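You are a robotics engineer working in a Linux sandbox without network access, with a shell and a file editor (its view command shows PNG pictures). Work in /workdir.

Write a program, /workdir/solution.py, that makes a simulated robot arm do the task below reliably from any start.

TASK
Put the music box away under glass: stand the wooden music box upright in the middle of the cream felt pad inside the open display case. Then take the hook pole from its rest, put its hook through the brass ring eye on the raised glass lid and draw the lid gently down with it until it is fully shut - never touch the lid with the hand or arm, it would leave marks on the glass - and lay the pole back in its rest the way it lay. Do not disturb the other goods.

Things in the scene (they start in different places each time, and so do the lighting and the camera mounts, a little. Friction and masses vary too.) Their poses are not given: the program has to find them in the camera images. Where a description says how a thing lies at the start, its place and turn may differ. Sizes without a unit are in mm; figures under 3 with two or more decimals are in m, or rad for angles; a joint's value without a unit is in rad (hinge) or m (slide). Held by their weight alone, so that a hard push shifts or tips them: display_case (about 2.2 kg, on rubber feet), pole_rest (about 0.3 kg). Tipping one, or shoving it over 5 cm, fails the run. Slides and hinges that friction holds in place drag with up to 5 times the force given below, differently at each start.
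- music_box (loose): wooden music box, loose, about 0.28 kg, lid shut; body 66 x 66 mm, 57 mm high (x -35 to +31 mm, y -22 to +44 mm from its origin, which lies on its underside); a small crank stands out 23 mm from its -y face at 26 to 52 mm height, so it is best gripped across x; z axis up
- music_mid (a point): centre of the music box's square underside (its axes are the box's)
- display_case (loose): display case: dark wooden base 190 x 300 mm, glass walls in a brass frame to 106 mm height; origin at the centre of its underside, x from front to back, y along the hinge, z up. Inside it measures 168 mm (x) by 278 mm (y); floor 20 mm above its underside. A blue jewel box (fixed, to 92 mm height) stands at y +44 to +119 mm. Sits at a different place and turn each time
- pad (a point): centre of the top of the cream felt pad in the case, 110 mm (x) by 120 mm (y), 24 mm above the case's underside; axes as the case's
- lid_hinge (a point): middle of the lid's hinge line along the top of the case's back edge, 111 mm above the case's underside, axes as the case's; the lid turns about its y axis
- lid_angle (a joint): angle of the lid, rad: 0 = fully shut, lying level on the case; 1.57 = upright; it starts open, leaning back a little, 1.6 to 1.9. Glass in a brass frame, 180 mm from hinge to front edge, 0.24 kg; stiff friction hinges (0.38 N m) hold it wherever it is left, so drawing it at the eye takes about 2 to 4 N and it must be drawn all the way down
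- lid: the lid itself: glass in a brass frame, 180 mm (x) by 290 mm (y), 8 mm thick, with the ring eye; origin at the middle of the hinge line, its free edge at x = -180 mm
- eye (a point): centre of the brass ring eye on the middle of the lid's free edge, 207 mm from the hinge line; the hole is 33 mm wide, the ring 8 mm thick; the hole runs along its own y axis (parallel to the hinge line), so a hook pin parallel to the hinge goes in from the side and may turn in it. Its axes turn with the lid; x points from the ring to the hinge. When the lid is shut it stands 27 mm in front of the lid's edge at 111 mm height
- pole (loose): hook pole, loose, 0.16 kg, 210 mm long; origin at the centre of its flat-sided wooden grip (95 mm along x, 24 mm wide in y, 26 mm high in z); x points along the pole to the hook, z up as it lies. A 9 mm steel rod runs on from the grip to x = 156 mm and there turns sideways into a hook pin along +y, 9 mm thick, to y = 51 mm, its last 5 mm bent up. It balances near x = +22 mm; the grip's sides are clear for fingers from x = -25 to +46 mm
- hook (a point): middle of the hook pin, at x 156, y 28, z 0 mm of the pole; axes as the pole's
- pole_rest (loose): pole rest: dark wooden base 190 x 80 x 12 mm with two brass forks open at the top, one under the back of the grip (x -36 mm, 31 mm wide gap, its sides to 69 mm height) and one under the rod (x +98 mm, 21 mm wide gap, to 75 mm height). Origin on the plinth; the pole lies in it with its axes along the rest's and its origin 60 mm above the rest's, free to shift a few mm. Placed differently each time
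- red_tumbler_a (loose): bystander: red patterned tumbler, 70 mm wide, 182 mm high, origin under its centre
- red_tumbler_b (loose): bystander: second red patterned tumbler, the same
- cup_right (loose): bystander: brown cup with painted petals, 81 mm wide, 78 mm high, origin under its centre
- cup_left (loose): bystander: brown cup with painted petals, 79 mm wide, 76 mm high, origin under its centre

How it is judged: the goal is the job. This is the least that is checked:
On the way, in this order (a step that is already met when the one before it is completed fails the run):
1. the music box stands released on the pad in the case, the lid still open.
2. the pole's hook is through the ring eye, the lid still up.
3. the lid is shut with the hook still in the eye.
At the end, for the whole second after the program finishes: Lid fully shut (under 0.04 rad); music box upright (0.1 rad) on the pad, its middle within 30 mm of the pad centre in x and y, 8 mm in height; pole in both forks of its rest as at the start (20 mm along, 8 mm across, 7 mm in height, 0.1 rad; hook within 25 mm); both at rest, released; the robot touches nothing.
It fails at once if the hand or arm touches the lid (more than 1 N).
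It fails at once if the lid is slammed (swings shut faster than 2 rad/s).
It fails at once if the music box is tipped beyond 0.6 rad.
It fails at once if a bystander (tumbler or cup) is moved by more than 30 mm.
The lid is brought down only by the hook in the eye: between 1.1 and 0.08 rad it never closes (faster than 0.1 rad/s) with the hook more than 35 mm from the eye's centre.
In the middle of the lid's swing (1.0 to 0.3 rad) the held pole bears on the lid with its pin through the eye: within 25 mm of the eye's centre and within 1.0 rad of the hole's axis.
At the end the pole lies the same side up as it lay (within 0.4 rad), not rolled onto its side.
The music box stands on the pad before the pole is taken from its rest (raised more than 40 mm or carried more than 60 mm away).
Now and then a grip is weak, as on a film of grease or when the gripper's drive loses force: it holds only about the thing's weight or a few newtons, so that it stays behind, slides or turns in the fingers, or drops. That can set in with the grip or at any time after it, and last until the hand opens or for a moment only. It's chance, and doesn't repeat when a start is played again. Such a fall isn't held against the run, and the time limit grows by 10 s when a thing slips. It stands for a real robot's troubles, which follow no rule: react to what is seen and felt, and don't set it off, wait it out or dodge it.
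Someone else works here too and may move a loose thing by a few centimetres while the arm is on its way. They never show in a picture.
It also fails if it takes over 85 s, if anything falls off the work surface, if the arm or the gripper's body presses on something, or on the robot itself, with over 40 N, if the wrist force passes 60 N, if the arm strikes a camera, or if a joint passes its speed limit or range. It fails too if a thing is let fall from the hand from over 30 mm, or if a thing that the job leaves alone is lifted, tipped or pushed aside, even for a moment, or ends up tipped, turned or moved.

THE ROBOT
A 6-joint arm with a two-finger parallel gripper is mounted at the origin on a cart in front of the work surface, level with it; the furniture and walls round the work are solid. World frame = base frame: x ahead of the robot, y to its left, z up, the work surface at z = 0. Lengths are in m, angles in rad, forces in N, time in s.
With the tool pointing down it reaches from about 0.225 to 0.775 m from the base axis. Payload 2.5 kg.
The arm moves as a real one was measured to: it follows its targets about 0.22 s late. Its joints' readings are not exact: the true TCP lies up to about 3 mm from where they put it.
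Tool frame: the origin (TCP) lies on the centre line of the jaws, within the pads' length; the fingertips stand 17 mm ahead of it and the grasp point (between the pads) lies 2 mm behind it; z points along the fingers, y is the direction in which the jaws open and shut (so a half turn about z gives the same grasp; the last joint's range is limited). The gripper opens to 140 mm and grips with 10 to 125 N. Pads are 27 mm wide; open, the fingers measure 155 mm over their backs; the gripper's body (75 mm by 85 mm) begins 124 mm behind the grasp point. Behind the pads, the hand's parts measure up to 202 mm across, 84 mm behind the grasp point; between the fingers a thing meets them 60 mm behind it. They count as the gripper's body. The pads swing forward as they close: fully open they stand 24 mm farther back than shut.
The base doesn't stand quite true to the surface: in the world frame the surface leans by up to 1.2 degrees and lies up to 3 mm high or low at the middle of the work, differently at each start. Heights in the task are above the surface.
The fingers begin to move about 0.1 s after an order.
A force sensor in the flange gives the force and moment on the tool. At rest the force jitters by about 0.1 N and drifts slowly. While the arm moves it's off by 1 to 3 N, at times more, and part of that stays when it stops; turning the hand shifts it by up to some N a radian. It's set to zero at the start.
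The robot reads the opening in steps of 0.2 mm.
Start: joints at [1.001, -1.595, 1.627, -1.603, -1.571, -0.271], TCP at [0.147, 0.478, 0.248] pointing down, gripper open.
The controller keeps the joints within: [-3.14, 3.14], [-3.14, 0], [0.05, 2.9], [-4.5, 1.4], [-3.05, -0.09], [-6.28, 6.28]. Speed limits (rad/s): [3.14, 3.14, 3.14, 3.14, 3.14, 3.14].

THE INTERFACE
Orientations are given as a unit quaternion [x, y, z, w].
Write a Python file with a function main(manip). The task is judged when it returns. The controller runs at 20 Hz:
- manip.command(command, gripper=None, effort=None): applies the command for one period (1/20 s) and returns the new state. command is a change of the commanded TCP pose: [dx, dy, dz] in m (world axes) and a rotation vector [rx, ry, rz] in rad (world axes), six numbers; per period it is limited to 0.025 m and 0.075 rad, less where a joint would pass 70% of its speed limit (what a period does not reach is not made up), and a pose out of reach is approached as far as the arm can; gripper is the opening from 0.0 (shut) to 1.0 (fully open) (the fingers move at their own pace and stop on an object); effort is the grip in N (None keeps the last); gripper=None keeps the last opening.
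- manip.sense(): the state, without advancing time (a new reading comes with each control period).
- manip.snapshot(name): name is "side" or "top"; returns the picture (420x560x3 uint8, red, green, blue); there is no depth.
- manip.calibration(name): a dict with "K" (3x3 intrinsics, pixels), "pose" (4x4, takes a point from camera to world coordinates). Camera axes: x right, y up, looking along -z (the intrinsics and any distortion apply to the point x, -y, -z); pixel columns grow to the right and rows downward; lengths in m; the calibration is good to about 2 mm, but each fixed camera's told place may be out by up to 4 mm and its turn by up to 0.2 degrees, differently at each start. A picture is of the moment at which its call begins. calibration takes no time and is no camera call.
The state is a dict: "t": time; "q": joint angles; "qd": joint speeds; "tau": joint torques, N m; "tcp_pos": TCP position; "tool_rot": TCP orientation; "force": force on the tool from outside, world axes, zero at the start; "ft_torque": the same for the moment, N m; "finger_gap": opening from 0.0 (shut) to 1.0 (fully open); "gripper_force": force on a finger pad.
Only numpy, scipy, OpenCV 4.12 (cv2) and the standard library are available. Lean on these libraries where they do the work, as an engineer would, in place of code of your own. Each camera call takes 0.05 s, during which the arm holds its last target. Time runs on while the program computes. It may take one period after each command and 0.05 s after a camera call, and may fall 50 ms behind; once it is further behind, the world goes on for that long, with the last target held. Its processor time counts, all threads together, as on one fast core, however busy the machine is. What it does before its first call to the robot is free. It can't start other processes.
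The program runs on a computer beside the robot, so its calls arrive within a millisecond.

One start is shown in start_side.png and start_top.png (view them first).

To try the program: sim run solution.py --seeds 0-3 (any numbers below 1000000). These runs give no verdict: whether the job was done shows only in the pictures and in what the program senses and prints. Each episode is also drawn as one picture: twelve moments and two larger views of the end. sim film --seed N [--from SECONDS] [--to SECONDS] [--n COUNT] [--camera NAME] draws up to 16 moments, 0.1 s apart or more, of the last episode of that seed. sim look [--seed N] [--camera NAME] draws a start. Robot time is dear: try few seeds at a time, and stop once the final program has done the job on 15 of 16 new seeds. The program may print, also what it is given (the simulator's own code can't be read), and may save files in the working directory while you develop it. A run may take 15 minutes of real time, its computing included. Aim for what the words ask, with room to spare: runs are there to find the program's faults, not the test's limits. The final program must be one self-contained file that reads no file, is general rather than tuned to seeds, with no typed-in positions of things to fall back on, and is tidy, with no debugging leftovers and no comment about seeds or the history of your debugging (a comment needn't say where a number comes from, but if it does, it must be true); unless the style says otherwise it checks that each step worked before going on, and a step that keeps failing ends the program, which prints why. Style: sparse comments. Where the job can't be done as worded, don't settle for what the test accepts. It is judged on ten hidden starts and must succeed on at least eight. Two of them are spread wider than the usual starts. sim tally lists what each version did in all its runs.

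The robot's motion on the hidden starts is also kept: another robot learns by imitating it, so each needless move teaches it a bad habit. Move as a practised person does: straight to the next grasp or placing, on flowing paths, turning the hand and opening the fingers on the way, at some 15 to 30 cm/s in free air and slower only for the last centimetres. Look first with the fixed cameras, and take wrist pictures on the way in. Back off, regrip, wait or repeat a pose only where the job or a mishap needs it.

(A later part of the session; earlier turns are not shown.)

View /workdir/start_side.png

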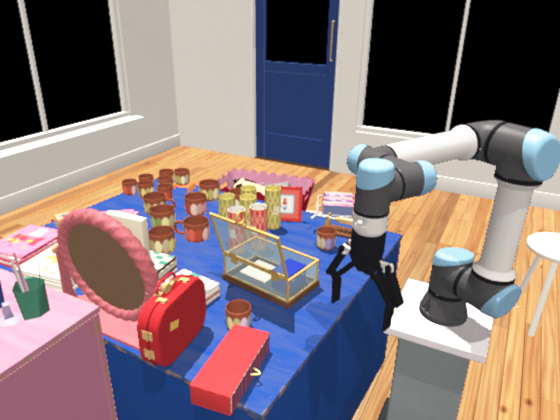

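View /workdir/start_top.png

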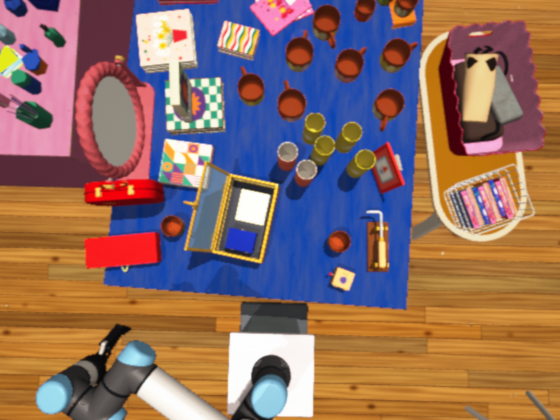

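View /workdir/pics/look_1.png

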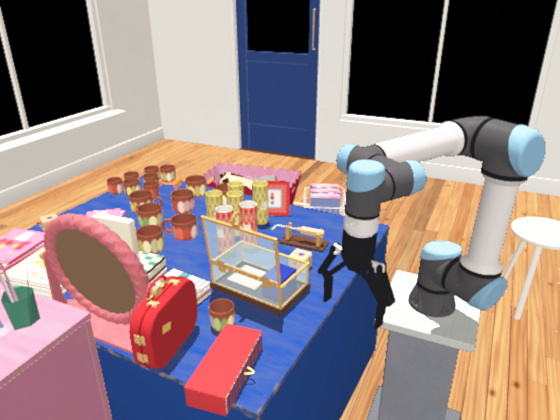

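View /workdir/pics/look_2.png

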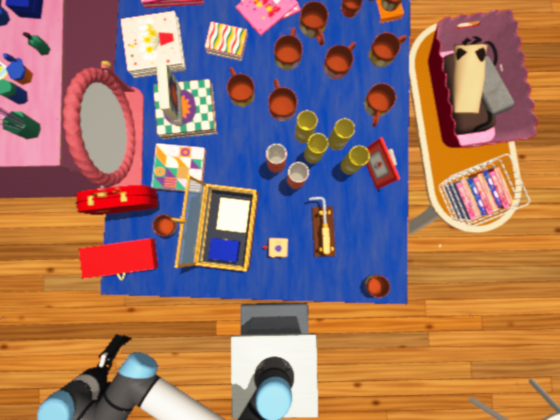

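```bash
cd /workdir; mkdir -p data dev; cat > dev/cap.py <<'E'
import numpy as np, pickle, os, glob
def main(manip):
    d={n:(manip.snapshot(n),manip.calibration(n)) for n in('top','side')}
    d['s']=manip.sense()
    k=len(glob.glob('/workdir/data/start_*.pkl'))
    import time
    pickle.dump(d,open('/workdir/data/start_%d.pkl'%(time.time_ns()),'wb'))
    print(os.getcwd(), d['top'][1],d['side'][1],d['s'])
E
time sim run dev/cap.py --seeds 0-1; ls data pics
```

```text
seed 0: ran (1.4 s)
  peaks (forces smoothed over 0.04 s; joint_speed as a share of its limit): {'wrist_N': 0.03, 'joint_speed': 0.0}
  printed:
    /workdir {'K': array([[393.06314399,   0.        , 279.03649911],
           [  0.        , 393.06314399, 213.5949548 ],
           [  0.        ,   0.        ,   1.        ]]), 'pose': array([[ 0.00409089,  0.9958379 , -0.09105023,  0.50335349],
           [-0.99994934,  0.00323628, -0.00953171, -0.01928543],
           [-0.00919738,  0.09108461,  0.99580068,  1.50693685],
           [ 0.        ,  0.        ,  0.        ,  1.        ]])} {'K': array([[475.36242309,   0.        , 272.15451497],
           [  0.        , 475.36242309, 215.11395969],
           [  0.        ,   0.        ,   1.        ]]), 'pose': array([[-0.89749792,  0.17462689, -0.40497275, -0.10500198],
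           [-0.44061082, -0.39453007,  0.80635484,  1.37616009],
           [-0.01896268,  0.90213717,  0.43103242,  0.95204211],
           [ 0.        ,  0.        ,  0.        ,  1.        ]])} {'t': 0.1, 'q': array([ 1.000704, -1.5945  ,  1.6272  , -1.6035  , -1.5708  , -0.271296]), 'qd': array([-0.00073778, -0.00110911,  0.0007629 ,  0.00019532, -0.00075797,
            0.00018798]), 'tau': array([ 1.09201361e-02, -2.29530069e+01, -2.36848303e+01, -2.62728015e+00,
           -1.50014212e-02,  1.00004261e-02]), 'tcp_pos': array([0.14718115, 0.47785575, 0.24819886]), 'tool_rot': array([8.04478117e-01, 5.93982289e-01, 2.37087419e-06, 1.06074192e-06]), 'force': array([-0.00053507, -0.14977024,  0.05053666]), 'ft_torque': array([ 0.00801684, -0.00364041,  0.00575938]), 'gripper_force': 0.0, 'finger_gap': 0.9997499999999999}
seed 1: ran (1.4 s)
  peaks (forces smoothed over 0.04 s; joint_speed as a share of its limit): {'wrist_N': 0.02, 'joint_speed': 0.0}
  printed:
    /workdir {'K': array([[393.06314399,   0.        , 279.03649911],
           [  0.        , 393.06314399, 213.5949548 ],
           [  0.        ,   0.        ,   1.        ]]), 'pose': array([[-0.0192285 ,  0.99855728, -0.05013615,  0.52995525],
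           [-0.99978256, -0.01879899,  0.00902437, -0.01231135],
           [ 0.00806884,  0.05029877,  0.99870162,  1.50266707],
           [ 0.        ,  0.        ,  0.        ,  1.        ]])} {'K': array([[475.36242309,   0.        , 272.15451497],
           [  0.        , 475.36242309, 215.11395969],
           [  0.        ,   0.        ,   1.        ]]), 'pose': array([[-0.90285548,  0.19639616, -0.38246638, -0.07187456],
           [-0.4298701 , -0.39583763,  0.81149508,  1.39292265],
           [ 0.00797993,  0.89707364,  0.44180901,  0.96626703],
           [ 0.        ,  0.        ,  0.        ,  1.        ]])} {'t': 0.1, 'q': array([ 1.000704, -1.5945  ,  1.6272  , -1.6035  , -1.5708  , -0.271296]), 'qd': array([-5.95631581e-05,  7.90956650e-05,  2.38108001e-04, -3.52128658e-04,
            1.95635794e-04,  6.82930562e-05]), 'tau': array([-4.79072177e-01, -2.21256443e+01, -2.37375034e+01, -2.66026384e+00,
           -2.19908648e-02,  1.20206737e-03]), 'tcp_pos': array([0.14718115, 0.47785575, 0.24819886]), 'tool_rot': array([8.04478117e-01, 5.93982289e-01, 2.37087419e-06, 1.06074192e-06]), 'force': array([ 0.22462436, -0.03229865,  0.0581514 ]), 'ft_torque': array([-5.34984777e-05,  4.44692479e-03,  4.80019524e-03]), 'gripper_force': 0.0, 'finger_gap': 0.9997499999999999}
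2 run
data:
start_1799213798659153177.pkl
start_1799213799479923350.pkl

pics:
look_1.png
look_2.png

real	0m3.238s
user	0m0.022s
sys	0m0.004s
```

```bash
cd /workdir; sed -i '/print(/d' dev/cap.py; sim run dev/cap.py --seeds 2-23 | tail -3; cat > dev/common.py <<'E'
import pickle,glob,numpy as np,cv2
def starts():
    return [pickle.load(open(f,'rb')) for f in sorted(glob.glob('/workdir/data/start_*.pkl'))]
def sheet(ims,cols,path):
    while len(ims)%cols: ims.append(np.zeros_like(ims[0]))
    cv2.imwrite(path,np.vstack([np.hstack(ims[i:i+cols]) for i in range(0,len(ims),cols)])[:,:,::-1])
def proj(c,P):
    P=np.atleast_2d(P);q=(P-c['pose'][:3,3])@c['pose'][:3,:3]*[1,-1,-1]
    u=q@c['K'].T;return u[:,:2]/u[:,2:]
def ortho(im,c,z,x0=.2,x1=.9,y0=-.6,y1=.5,res=.002):
    X,Y=np.meshgrid(np.arange(x1,x0,-res),np.arange(y1,y0,-res),indexing='ij')
    u=proj(c,np.stack([X,Y,X*0+z],-1).reshape(-1,3)).reshape(*X.shape,2).astype(np.float32)
    return cv2.remap(im,u[...,0],u[...,1],cv2.INTER_CUBIC)
E
cd dev; python3 -c "
from common import *
S=starts()
ims=[ortho(*s['top'],0.05) for s in S]
sheet(ims[:12],3,'/tmp/a.png');sheet(ims[12:],3,'/tmp/b.png')"
```

View /tmp/a.png

View /tmp/b.png

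```text
seed 23: ran (1.4 s)
  peaks (forces smoothed over 0.04 s; joint_speed as a share of its limit): {'wrist_N': 0.02, 'joint_speed': 0.0}
22 run
```

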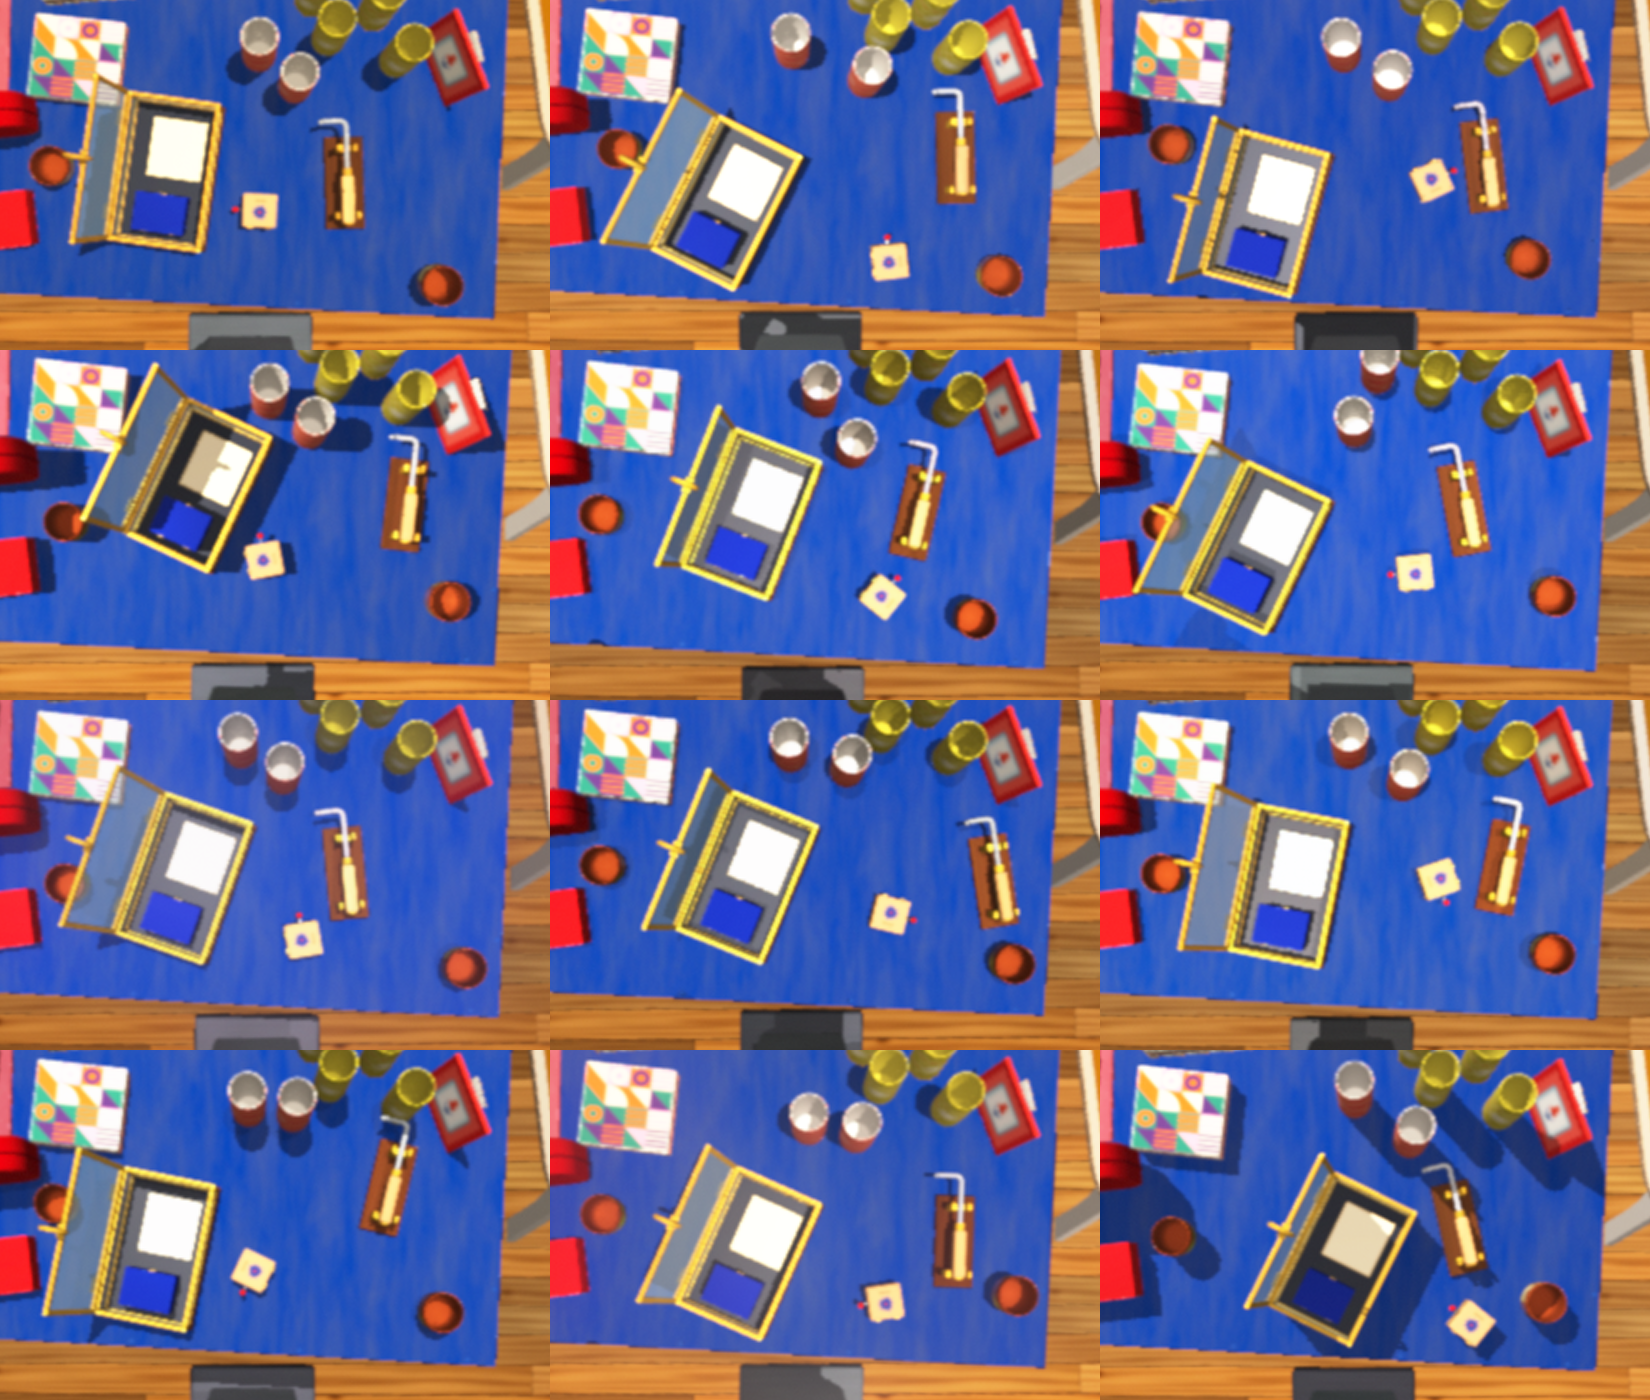

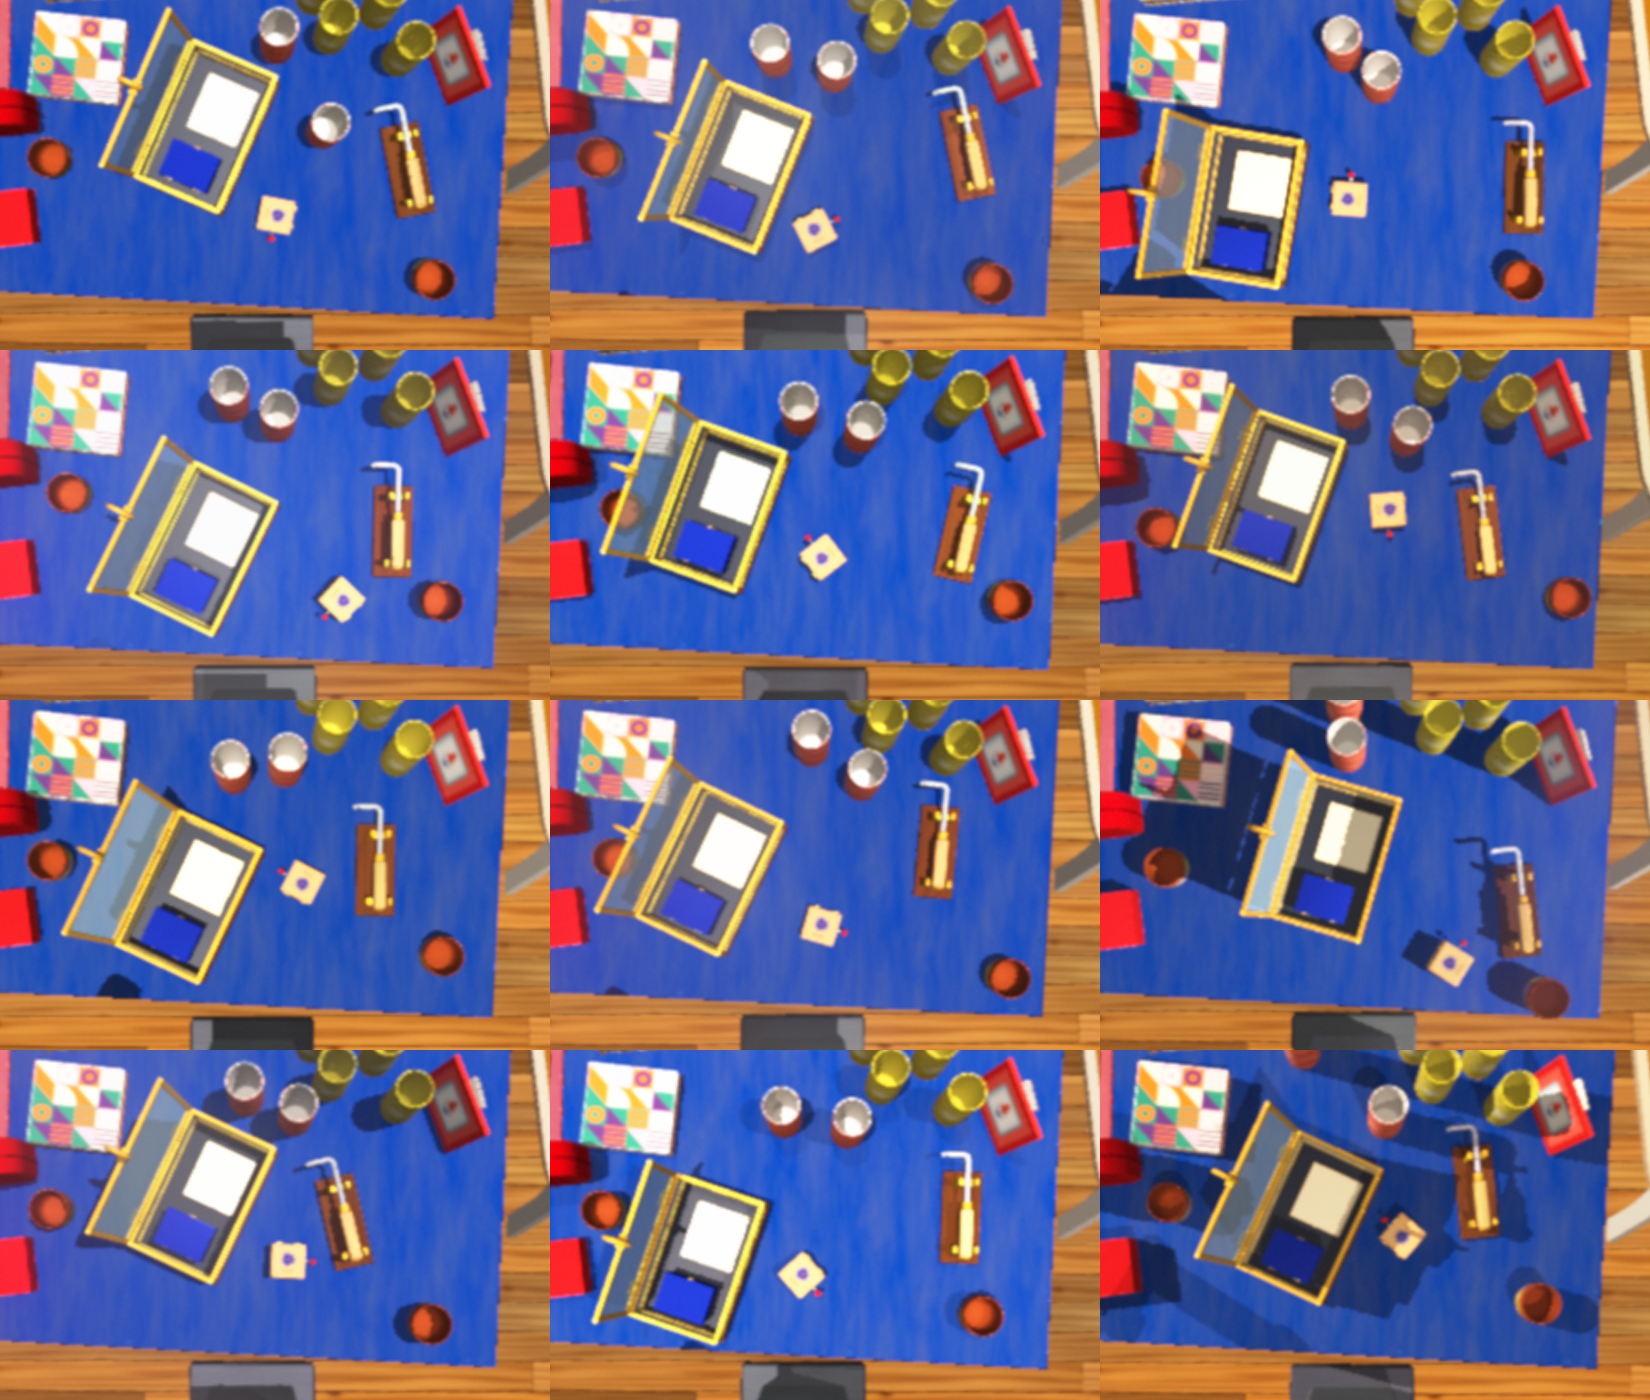

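```bash
cd /workdir/dev; python3 -c "
from common import *
S=starts()
def z(im,c,P,w,h,f):
    u=proj(c,P)[0].astype(int);return cv2.resize(im[u[1]-h:u[1]+h,u[0]-w:u[0]+w],None,fx=f,fy=f,interpolation=cv2.INTER_CUBIC)
sheet([z(*S[i]['side'],[.5,.05,.12],100,70,4) for i in (0,3,5,11,20,23)],2,'/tmp/a.png')
sheet([z(*S[i]['top'],[.52,0,.1],110,70,4) for i in (0,3,5,11,20,23)],2,'/tmp/b.png')"
cat > ur.py <<'E'
import numpy as np
def fk(q):
    d=[.1625,0,0,.1333,.0997,.0996];a=[0,-.425,-.3922,0,0,0];al=[np.pi/2,0,0,np.pi/2,-np.pi/2,0]
    T=np.diag([-1.,-1,1,1]);out=[]
    for i in range(6):
        c,s,ca,sa=np.cos(q[i]),np.sin(q[i]),np.cos(al[i]),np.sin(al[i])
        T=T@np.array([[c,-s*ca,s*sa,a[i]*c],[s,c*ca,-c*sa,a[i]*s],[0,sa,ca,d[i]],[0,0,0,1]]);out.append(T)
    return out
if __name__=='__main__':
    for T in fk([ 1.000704, -1.5945  ,  1.6272  , -1.6035  , -1.5708  , -0.271296]):print(T[:3,3].round(4))
    print(T.round(4))
E
python3 ur.py
```

View /tmp/a.png

View /tmp/b.png

```text
[0.     0.     0.1625]
[-0.0054 -0.0085  0.5874]
[0.2061 0.3215 0.5746]
[0.0939 0.3935 0.5746]
[0.1477 0.4774 0.5746]
[0.1477 0.4774 0.475 ]
[[ 0.9557 -0.2944  0.      0.1477]
 [-0.2944 -0.9557  0.      0.4774]
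 [ 0.     -0.     -1.      0.475 ]
 [ 0.      0.      0.      1.    ]]
```

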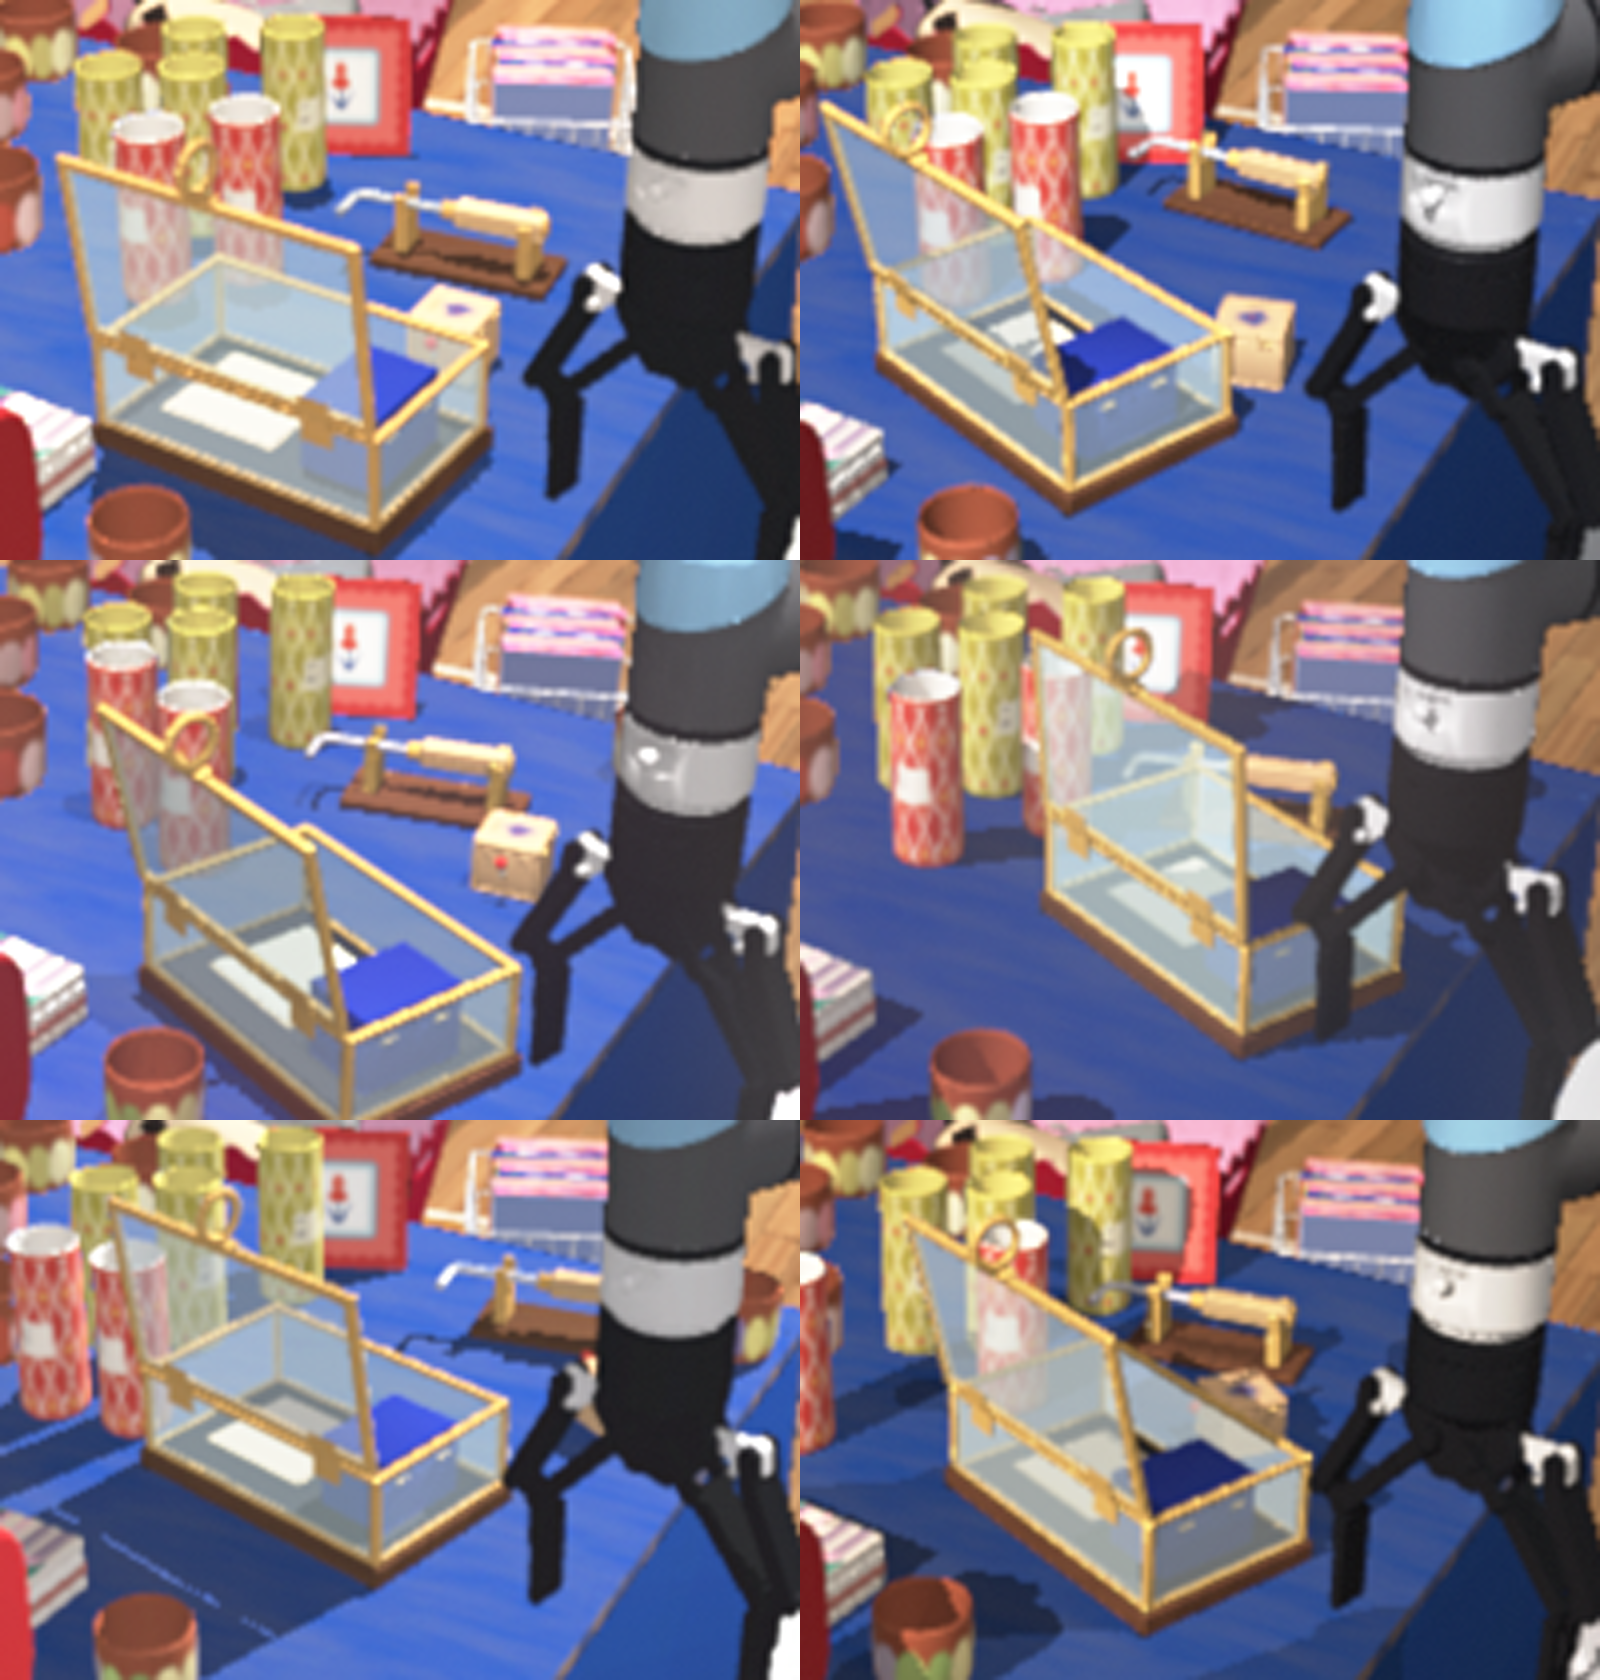

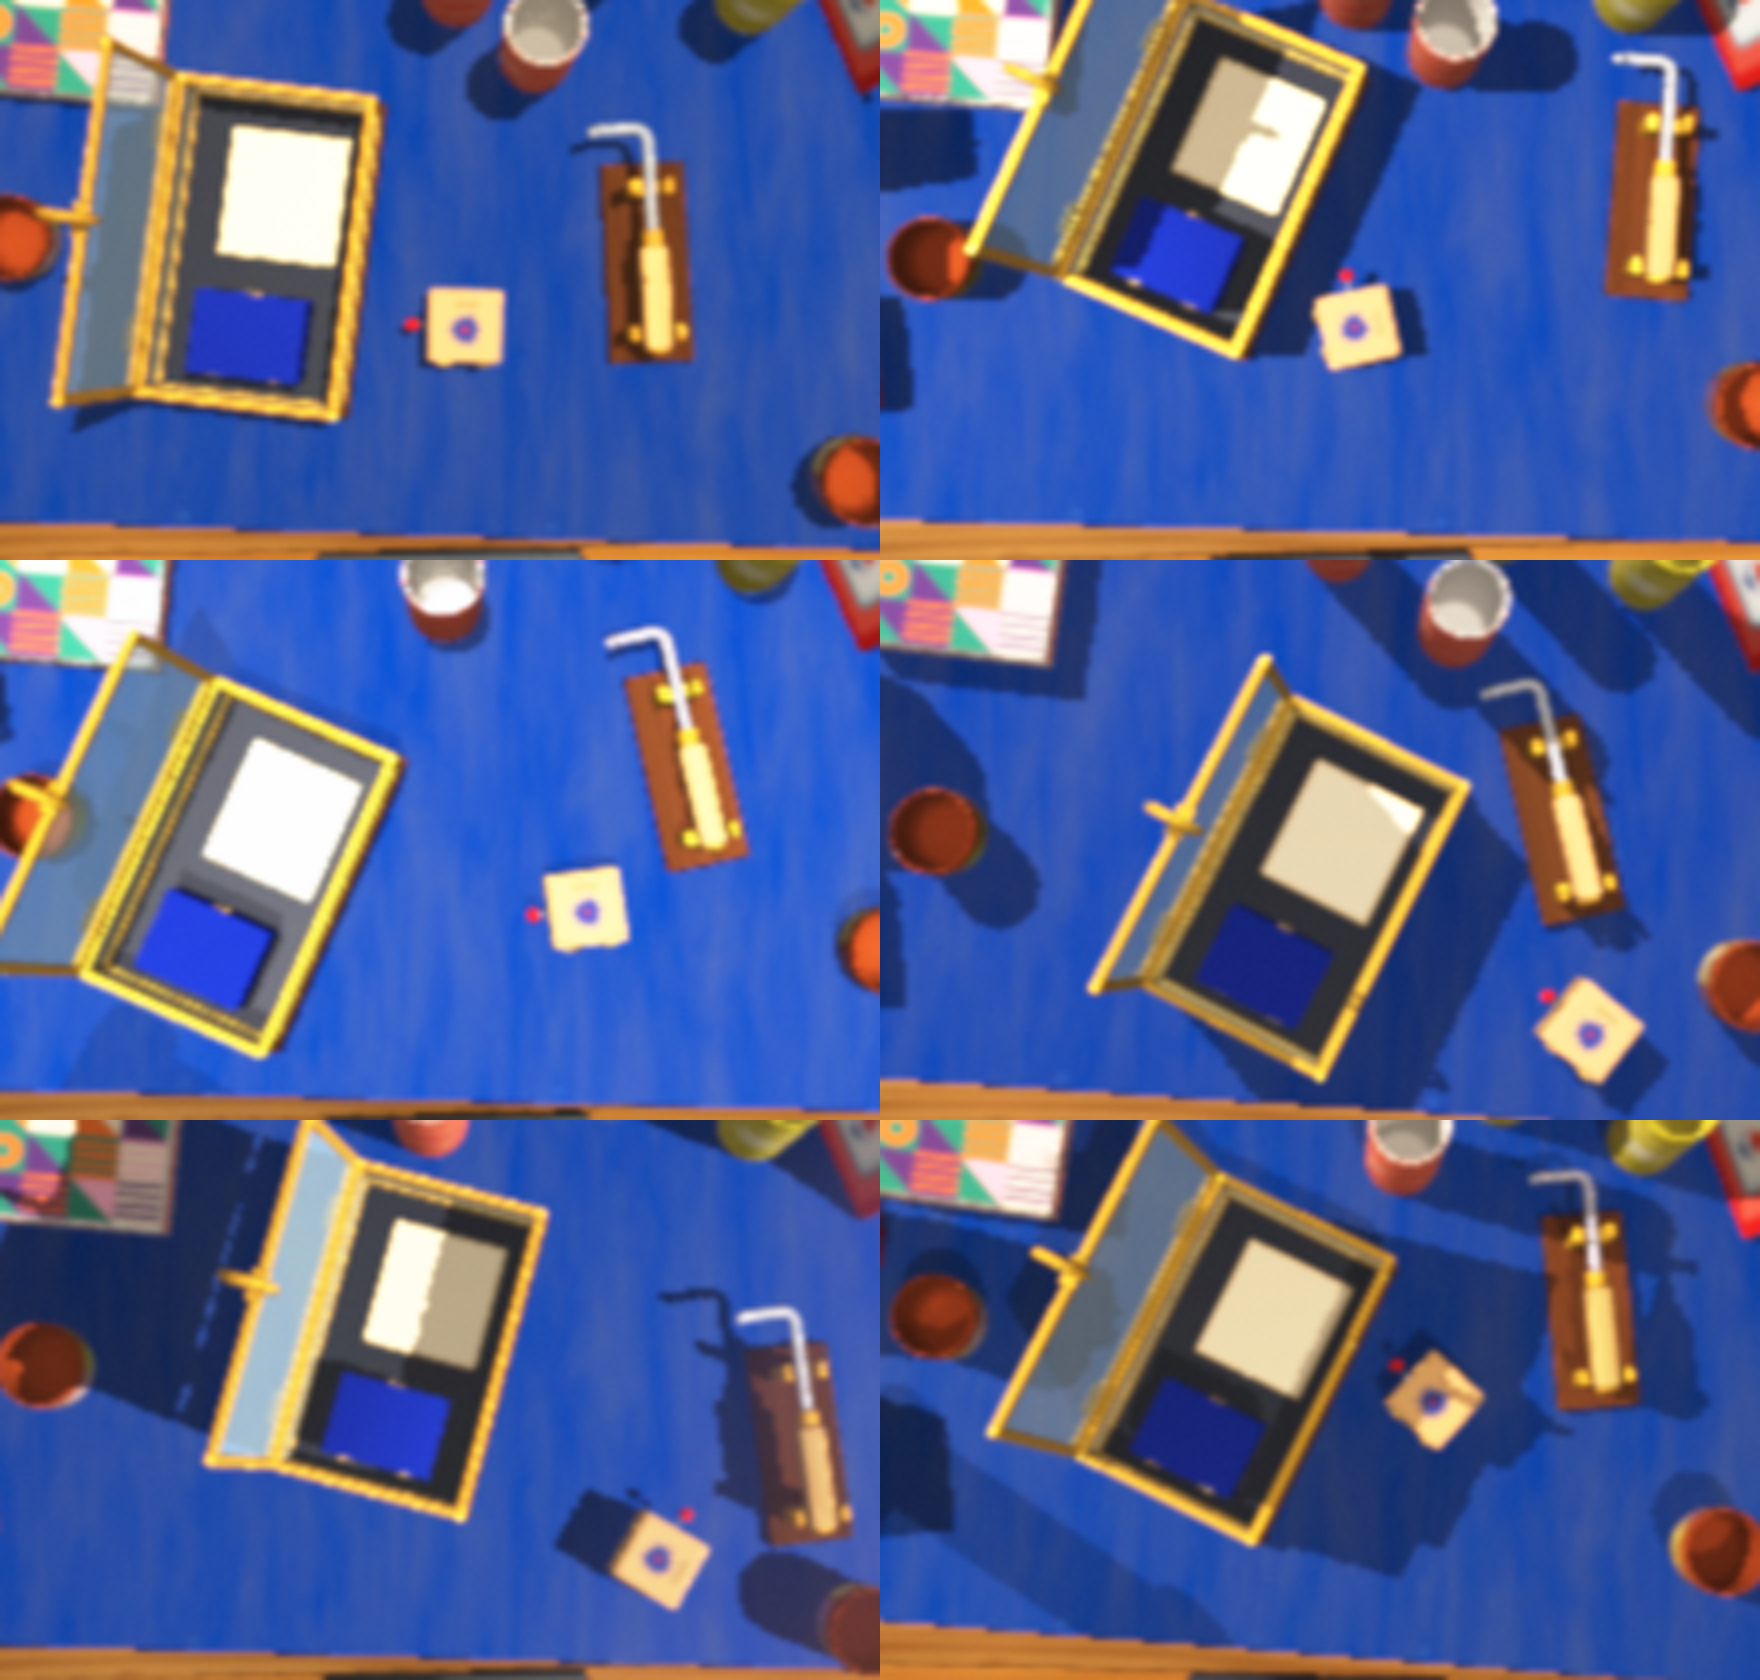

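```bash
cd /workdir/dev; cat > vis.py <<'E'
import cv2
import numpy as np
from scipy.spatial.transform import Rotation

cv2.setNumThreads(1)
EX, EY, EZ = np.eye(3)
YELLOW, LIGHT, WARM = range(3)
CHANNELS = np.array([[0, 1, -1], [0, 1, 0], [.7, 0, -.7]], np.float32)


def unit(v):
    return v / (np.linalg.norm(v, axis=-1, keepdims=True) + 1e-12)


def frame(pos=(0, 0, 0), yaw=0.0, pitch=0.0, roll=0.0):
    T = np.eye(4)
    T[:3, :3] = cv2.Rodrigues(yaw * EZ)[0] @ cv2.Rodrigues(pitch * EY + roll * EX)[0]
    T[:3, 3] = pos
    return T


def apply(T, p):
    return np.asarray(p) @ T[:3, :3].T + T[:3, 3]


# A shape is a table of outline samples: point, tangent, the normals of the two faces that
# meet there, signed radius (round bars only), and the channel in which the thing is the brighter.
def line(a, b, n1, n2, radius, channel, step):
    a, b = np.array(a) / 1000, np.array(b) / 1000
    n = max(1, round(np.linalg.norm(b - a) * 1000 / step))
    points = a + np.outer((np.arange(n) + .5) / n, b - a)
    return np.c_[points, np.tile(np.r_[unit(b - a), n1, n2, radius / 1000, channel], (n, 1))]


def bars(path, radius, channel, step=12):
    return np.vstack([line(a, b, 0 * EZ, 0 * EZ, r, channel, step)
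                      for a, b in zip(path, path[1:]) for r in (radius, -radius)])


def block(lo, hi, channel, step=10):
    rows = []
    for i in range(3):
        j, k = (i + 1) % 3, (i + 2) % 3
        for sj, sk in ((-1, -1), (-1, 1), (1, -1), (1, 1)):
            a = np.array(lo, float)
            a[j], a[k] = (hi if sj > 0 else lo)[j], (hi if sk > 0 else lo)[k]
            b = a.copy()
            b[i] = hi[i]
            if hi[i] - lo[i] > 5:
                rows.append(line(a, b, sj * np.eye(3)[j], sk * np.eye(3)[k], 0, channel, step))
    return np.vstack(rows)


def rectangle(x0, x1, y, z):
    return [(x0, -y, z), (x1, -y, z), (x1, y, z), (x0, y, z), (x0, -y, z)]


def placed(shape, T):
    out = shape.copy()
    out[:, :12] = (shape[:, :12].reshape(-1, 3) @ T[:3, :3].T).reshape(-1, 12)
    out[:, :3] += T[:3, 3]
    return out


def contour(shape, eye):
    """Silhouette points seen from eye, their outward directions, and which rows are on it."""
    p, n1, n2, r = shape[:, :3], shape[:, 6:9], shape[:, 9:12], shape[:, 12]
    ray = unit(eye - p)
    side = np.cross(shape[:, 3:6], ray)
    on = ((n1 * ray).sum(1) * (n2 * ray).sum(1) < 0) | (r != 0)
    on &= np.linalg.norm(side, axis=1) > .35
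    side = unit(side)
    return p + side * r[:, None], side * np.sign((side * (n1 + n2)).sum(1) + r)[:, None], on


class View:
    def __init__(self, name, image, calib, shift=(0, 0), arm=()):
        self.name, self.image, self.arm = name, image, arm
        self.eye = calib["pose"][:3, 3]
        self.matrix = calib["K"] @ (calib["pose"][:3, :3] * [1, -1, -1]).T
        self.shift = np.array(shift, float)
        self.channels = cv2.transform(image.astype(np.float32), CHANNELS)

    def project(self, p):
        u = (p - self.eye) @ self.matrix.T
        return u[..., :2] / u[..., 2:] + self.shift

    def sample(self, uv):
        return cv2.remap(self.channels, uv.astype(np.float32), None, cv2.INTER_CUBIC,
                         borderMode=cv2.BORDER_REPLICATE)

    def hidden(self, p):
        if not len(self.arm):
            return np.zeros(len(p), bool)
        ray, rel = unit(p - self.eye), self.arm[:, :3] - self.eye
        along = ray @ rel.T
        near = (rel ** 2).sum(1) - along ** 2 < self.arm[:, 3] ** 2
        return (near & (along < np.linalg.norm(p - self.eye, axis=1)[:, None])).any(1)

    def edges(self, shape, reach):
        """Visible rows, their image normals, and the offset and strength of the edge beside each."""
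        p, out, on = contour(shape, self.eye)
        rows = np.flatnonzero(on & ~self.hidden(p))
        if not len(rows):
            return rows, np.zeros((0, 2)), np.zeros(0), np.zeros(0)
        p, k = p[rows], np.arange(len(rows))
        uv = self.project(p)
        normal = unit(self.project(p + 1e-3 * shape[rows, 3:6]) - uv)[:, ::-1] * [1, -1]
        normal *= np.sign((normal * (self.project(p + 1e-3 * out[rows]) - uv)).sum(1))[:, None]
        s = np.arange(-reach - 1, reach + 1.01, .5)
        profile = self.sample(uv[:, None] + normal[:, None] * s[:, None])[k, :, shape[rows, 13].astype(int)]
        fall, s = profile[:, :-2] - profile[:, 2:], s[2:-2]
        a, b, c = fall[:, :-2], fall[:, 1:-1], fall[:, 2:]
        strength = np.where((b >= a) & (b > c) & (b > 8), b / (b + 20), 0)
        best = np.argmax(strength * np.exp(-.5 * (s / reach) ** 2), 1)
        a, b, c = a[k, best], b[k, best], c[k, best]
        return rows, normal, s[best] + .25 * (a - c) / np.minimum(a - 2 * b + c, -1e-3), strength[k, best]


def fit(model, mean, cov, views, start=None, reaches=(3, 2, 1.5)):
    """Most likely parameters of model(x, view) given a Gaussian prior; also covariance and support."""
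    x = np.array(mean if start is None else start, float)
    prior = np.linalg.inv(cov)
    for reach in reaches:
        J, offset, strength = [], [], []
        for view in views:
            shape = model(x, view)
            rows, normal, s, w = view.edges(shape, reach)
            uv = view.project(shape[rows, :3])
            J.append(np.stack([((view.project(model(x + 1e-4 * e, view)[rows, :3]) - uv) * normal).sum(1) / 1e-4
                               for e in np.eye(len(x))], 1))
            offset.append(s)
            strength.append(w)
        J, offset, strength = np.vstack(J), np.concatenate(offset), np.concatenate(strength)
        step = np.zeros(len(x))
        for scale in (reach / 2, reach / 3, .5, .5):
            weight = strength / (1 + ((offset - J @ step) / scale) ** 2)
            info = J.T @ (J * weight[:, None]) + prior
            step = np.linalg.solve(info, J.T @ (weight * offset) + prior @ (mean - x))
        x += step
    support = strength * (np.abs(offset - J @ step) < .8)
    return x, np.linalg.inv(info), support.sum() / max(len(support), 1), len(support)


def scan(shape, views, centre, half, yaws, res):
    """Slide a shape over a level window by oriented-gradient matching; peaks as (score, x, y, yaw)."""
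    size = int(np.abs(shape[:, :2]).max() * 1.3 / res) + 4
    n = np.round(np.array(half) / res).astype(int) * np.ones(2, int)
    gx, gy = [np.arange(-k - size, k + size + 1) * res for k in n]
    grid = centre + np.stack(np.broadcast_arrays(gx[:, None], gy[None], 0.0), -1)
    score, count = np.zeros((len(yaws), *(2 * n + 1)), np.float32), 0
    used = np.unique(shape[:, 13]).astype(int)
    for view in views:
        flat = cv2.GaussianBlur(view.sample(view.project(grid)), (0, 0), .6)
        slope = np.stack([cv2.Sobel(flat, -1, 0, 1) / 8, cv2.Sobel(flat, -1, 1, 0) / 8], -1)[:, :, used]
        slope /= np.sqrt((slope ** 2).sum(-1, keepdims=True)) + 15
        slope = slope.reshape(*flat.shape[:2], -1)
        for i, yaw in enumerate(yaws):
            turned = placed(shape, frame(centre, yaw))
            p, out, on = contour(turned, view.eye)
            onto = lambda q: (view.eye + (q - view.eye) * ((centre[2] - view.eye[2]) / (q[:, 2:] - view.eye[2])))[:, :2]
            p, out, t = p[on], out[on], turned[on, 3:6]
            flat_p = onto(p)
            normal = unit(onto(p + 1e-3 * t) - flat_p)[:, ::-1] * [1, -1]
            normal *= -np.sign((normal * (onto(p + 1e-3 * out) - flat_p)).sum(1))[:, None]
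            cell = np.clip(np.round((flat_p - centre[:2]) / res).astype(int) + size, 0, 2 * size)
            template = np.zeros((2 * size + 1, 2 * size + 1, len(used), 2), np.float32)
            np.add.at(template, (cell[:, 0], cell[:, 1], np.searchsorted(used, shape[on, 13])), normal / on.sum())
            score[i] += cv2.matchTemplate(slope, template.reshape(2 * size + 1, 2 * size + 1, -1), cv2.TM_CCORR)
    peaks = []
    for _ in range(4):
        i, a, b = np.unravel_index(score.argmax(), score.shape)
        peaks.append((score[i, a, b] / len(views), *(centre[:2] + (np.array([a, b]) - n) * res), yaws[i]))
        score[:, max(a - 3, 0):a + 4, max(b - 3, 0):b + 4] = -1
    return peaks

def case_shapes(g):
    rx,ry,rz,px,py,hx,l0,l1,ly,lz,rr=g
    rim=bars(rectangle(-rx,rx,ry,rz),3.5,YELLOW,15)
    posts=np.vstack([bars([(sx*rx,sy*ry,28),(sx*rx,sy*ry,98)],3.5,YELLOW,15) for sx in(-1,1) for sy in (-1,1)])
    pad=block((px-55,py-60,20),(px+55,py+60,24),LIGHT,12)
    lid=np.vstack([bars([(-12,-ly,lz),(-l1,-ly,lz),(-l1,ly,lz),(-12,ly,lz)],4,YELLOW,12),
      bars([(-207+rr*np.cos(a),0,rr*np.sin(a)) for a in np.linspace(.6,2*np.pi-.6,13)],4,YELLOW)])
    return rim,np.vstack([rim,posts,pad]),lid
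G=np.array([87,142,103,-10,-50,90,0,176,141,0,20.5])
BOX=block((-33,-33,0),(33,33,57),WARM,7)
POLE=np.vstack([block((-47.5,-12,-13),(47.5,12,13),LIGHT,7),bars([(58,0,0),(152,0,0)],4.5,LIGHT,7),bars([(156,5,0),(156,47,0)],4.5,LIGHT,5)])
E
cat > t1.py <<'E'
from common import *
from vis import *
import time
S=starts()
rim,body,lid=case_shapes(G)
def draw(v,shape,w=70,h=60,f=5):
    p,o,on=contour(shape,v.eye);uv=v.project(p[on]);c=np.round((uv.max(0)+uv.min(0))/2).astype(int)
    im=cv2.resize(v.image[c[1]-h:c[1]+h,c[0]-w:c[0]+w],None,fx=f,fy=f,interpolation=cv2.INTER_CUBIC)
    for u in (uv-c+[w,h]+.5)*f-.5: cv2.circle(im,tuple(np.round(u).astype(int)),1,(255,0,255),-1)
    return im
if __name__=='__main__':
  for s in S:
    top=View('top',*s['top'])
    t=time.time()
    a=scan(placed(rim,frame((0,0,-.103))),[top],np.array([.55,0,.103]),(.25,.4),np.arange(0,np.pi,.06),.006)
    t1=time.time()
    b=scan(placed(BOX,frame((0,0,-.057))),[top],np.array([.53,0,.057]),(.28,.55),np.arange(0,np.pi/2,.157),.005)
    t2=time.time()
    c=scan(placed(POLE,frame((-.055,0,0))),[top],np.array([.53,0,.06]),(.28,.55),np.arange(-np.pi,np.pi,.1),.005)
    print(*[np.round(k[0],2).tolist()+[round(float(k[1][0]),2)] for k in (a,b,c)],np.round(np.diff([t,t1,t2,time.time()]),2))
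E
OMP_NUM_THREADS=1 python3 t1.py
```

```text
[0.49, 0.56, 0.17, 1.44, 0.33] [0.76, 0.48, -0.02, 1.57, 0.63] [0.68, 0.56, -0.2, 0.06, 0.55] [0.13 0.03 0.21]
[0.52, 0.5, 0.14, 1.14, 0.32] [0.74, 0.38, -0.18, 0.0, 0.67] [0.68, 0.62, -0.32, 0.06, 0.54] [0.12 0.03 0.2 ]
[0.47, 0.48, 0.16, 1.32, 0.34] [0.75, 0.54, -0.16, 0.47, 0.66] [0.67, 0.6, -0.28, 0.16, 0.55] [0.13 0.03 0.19]
[0.52, 0.63, 0.1, 1.14, 0.34] [0.7, 0.48, -0.03, 0.16, 0.64] [0.64, 0.62, -0.32, -0.14, 0.57] [0.12 0.03 0.2 ]
[0.48, 0.57, 0.1, 1.2, 0.36] [0.74, 0.41, -0.16, 0.78, 0.67] [0.67, 0.6, -0.24, -0.24, 0.55] [0.13 0.03 0.19]
[0.56, 0.51, 0.18, 1.14, 0.36] [0.75, 0.46, -0.13, 0.0, 0.67] [0.66, 0.61, -0.23, 0.16, 0.54] [0.13 0.03 0.19]
[0.44, 0.54, 0.13, 1.2, 0.29] [0.72, 0.42, -0.1, 0.16, 0.64] [0.63, 0.58, -0.2, 0.16, 0.53] [0.12 0.03 0.2 ]
[0.49, 0.54, 0.1, 1.2, 0.32] [0.69, 0.48, -0.18, 1.26, 0.67] [0.65, 0.57, -0.4, 0.16, 0.6] [0.12 0.03 0.2 ]
[0.53, 0.53, 0.12, 1.38, 0.35] [0.69, 0.55, -0.18, 0.31, 0.66] [0.68, 0.6, -0.32, -0.14, 0.51] [0.13 0.03 0.19]
[0.49, 0.5, 0.19, 1.38, 0.32] [0.72, 0.46, -0.0, 1.1, 0.65] [0.64, 0.66, -0.29, -0.24, 0.54] [0.12 0.03 0.2 ]
[0.5, 0.5, 0.1, 1.14, 0.33] [0.7, 0.4, -0.17, 0.0, 0.63] [0.59, 0.55, -0.32, -0.04, 0.54] [0.13 0.03 0.19]
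[0.4, 0.48, 0.02, 1.14, 0.33] [0.72, 0.36, -0.24, 0.78, 0.6] [0.64, 0.48, -0.08, -0.44, 0.63] [0.12 0.03 0.2 ]
[0.46, 0.64, 0.09, 1.14, 0.31] [0.73, 0.47, -0.05, 1.41, 0.66] [0.63, 0.6, -0.32, 0.26, 0.55] [0.12 0.03 0.19]
[0.47, 0.57, 0.11, 1.2, 0.31] [0.73, 0.44, -0.03, 0.47, 0.63] [0.66, 0.63, -0.34, 0.26, 0.54] [0.12 0.03 0.21]
[0.45, 0.48, 0.2, 1.38, 0.32] [0.74, 0.5, 0.0, 1.57, 0.64] [0.64, 0.56, -0.36, 0.06, 0.57] [0.13 0.03 0.21]
[0.52, 0.5, 0.09, 1.14, 0.32] [0.75, 0.4, -0.18, 0.78, 0.66] [0.63, 0.57, -0.3, 0.06, 0.55] [0.13 0.03 0.21]
[0.46, 0.58, 0.16, 1.2, 0.3] [0.75, 0.49, -0.04, 0.78, 0.66] [0.66, 0.56, -0.34, -0.24, 0.57] [0.13 0.03 0.21]
[0.48, 0.6, 0.14, 1.2, 0.3] [0.76, 0.58, -0.08, 0.0, 0.62] [0.6, 0.56, -0.27, 0.16, 0.53] [0.13 0.03 0.21]
[0.54, 0.51, 0.12, 1.14, 0.33] [0.77, 0.54, -0.1, 1.1, 0.65] [0.61, 0.59, -0.26, 0.06, 0.56] [0.14 0.03 0.22]
[0.52, 0.56, 0.17, 1.14, 0.35] [0.74, 0.45, -0.04, 1.26, 0.65] [0.67, 0.63, -0.29, -0.04, 0.54] [0.14 0.03 0.2 ]
[0.45, 0.58, 0.03, 1.26, 0.29] [0.71, 0.38, -0.2, 1.1, 0.58] [0.62, 0.5, -0.34, 0.16, 0.53] [0.13 0.03 0.21]
[0.56, 0.6, 0.1, 1.14, 0.34] [0.76, 0.48, -0.08, 0.0, 0.64] [0.63, 0.59, -0.19, 0.26, 0.61] [0.13 0.04 0.21]
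[0.41, 0.48, 0.2, 1.26, 0.32] [0.74, 0.45, 0.0, 0.78, 0.68] [0.69, 0.59, -0.33, -0.04, 0.58] [0.14 0.03 0.22]
[0.45, 0.56, 0.08, 1.14, 0.3] [0.72, 0.52, -0.1, 0.78, 0.59] [0.63, 0.64, -0.26, 0.06, 0.53] [0.14 0.03 0.21]
```

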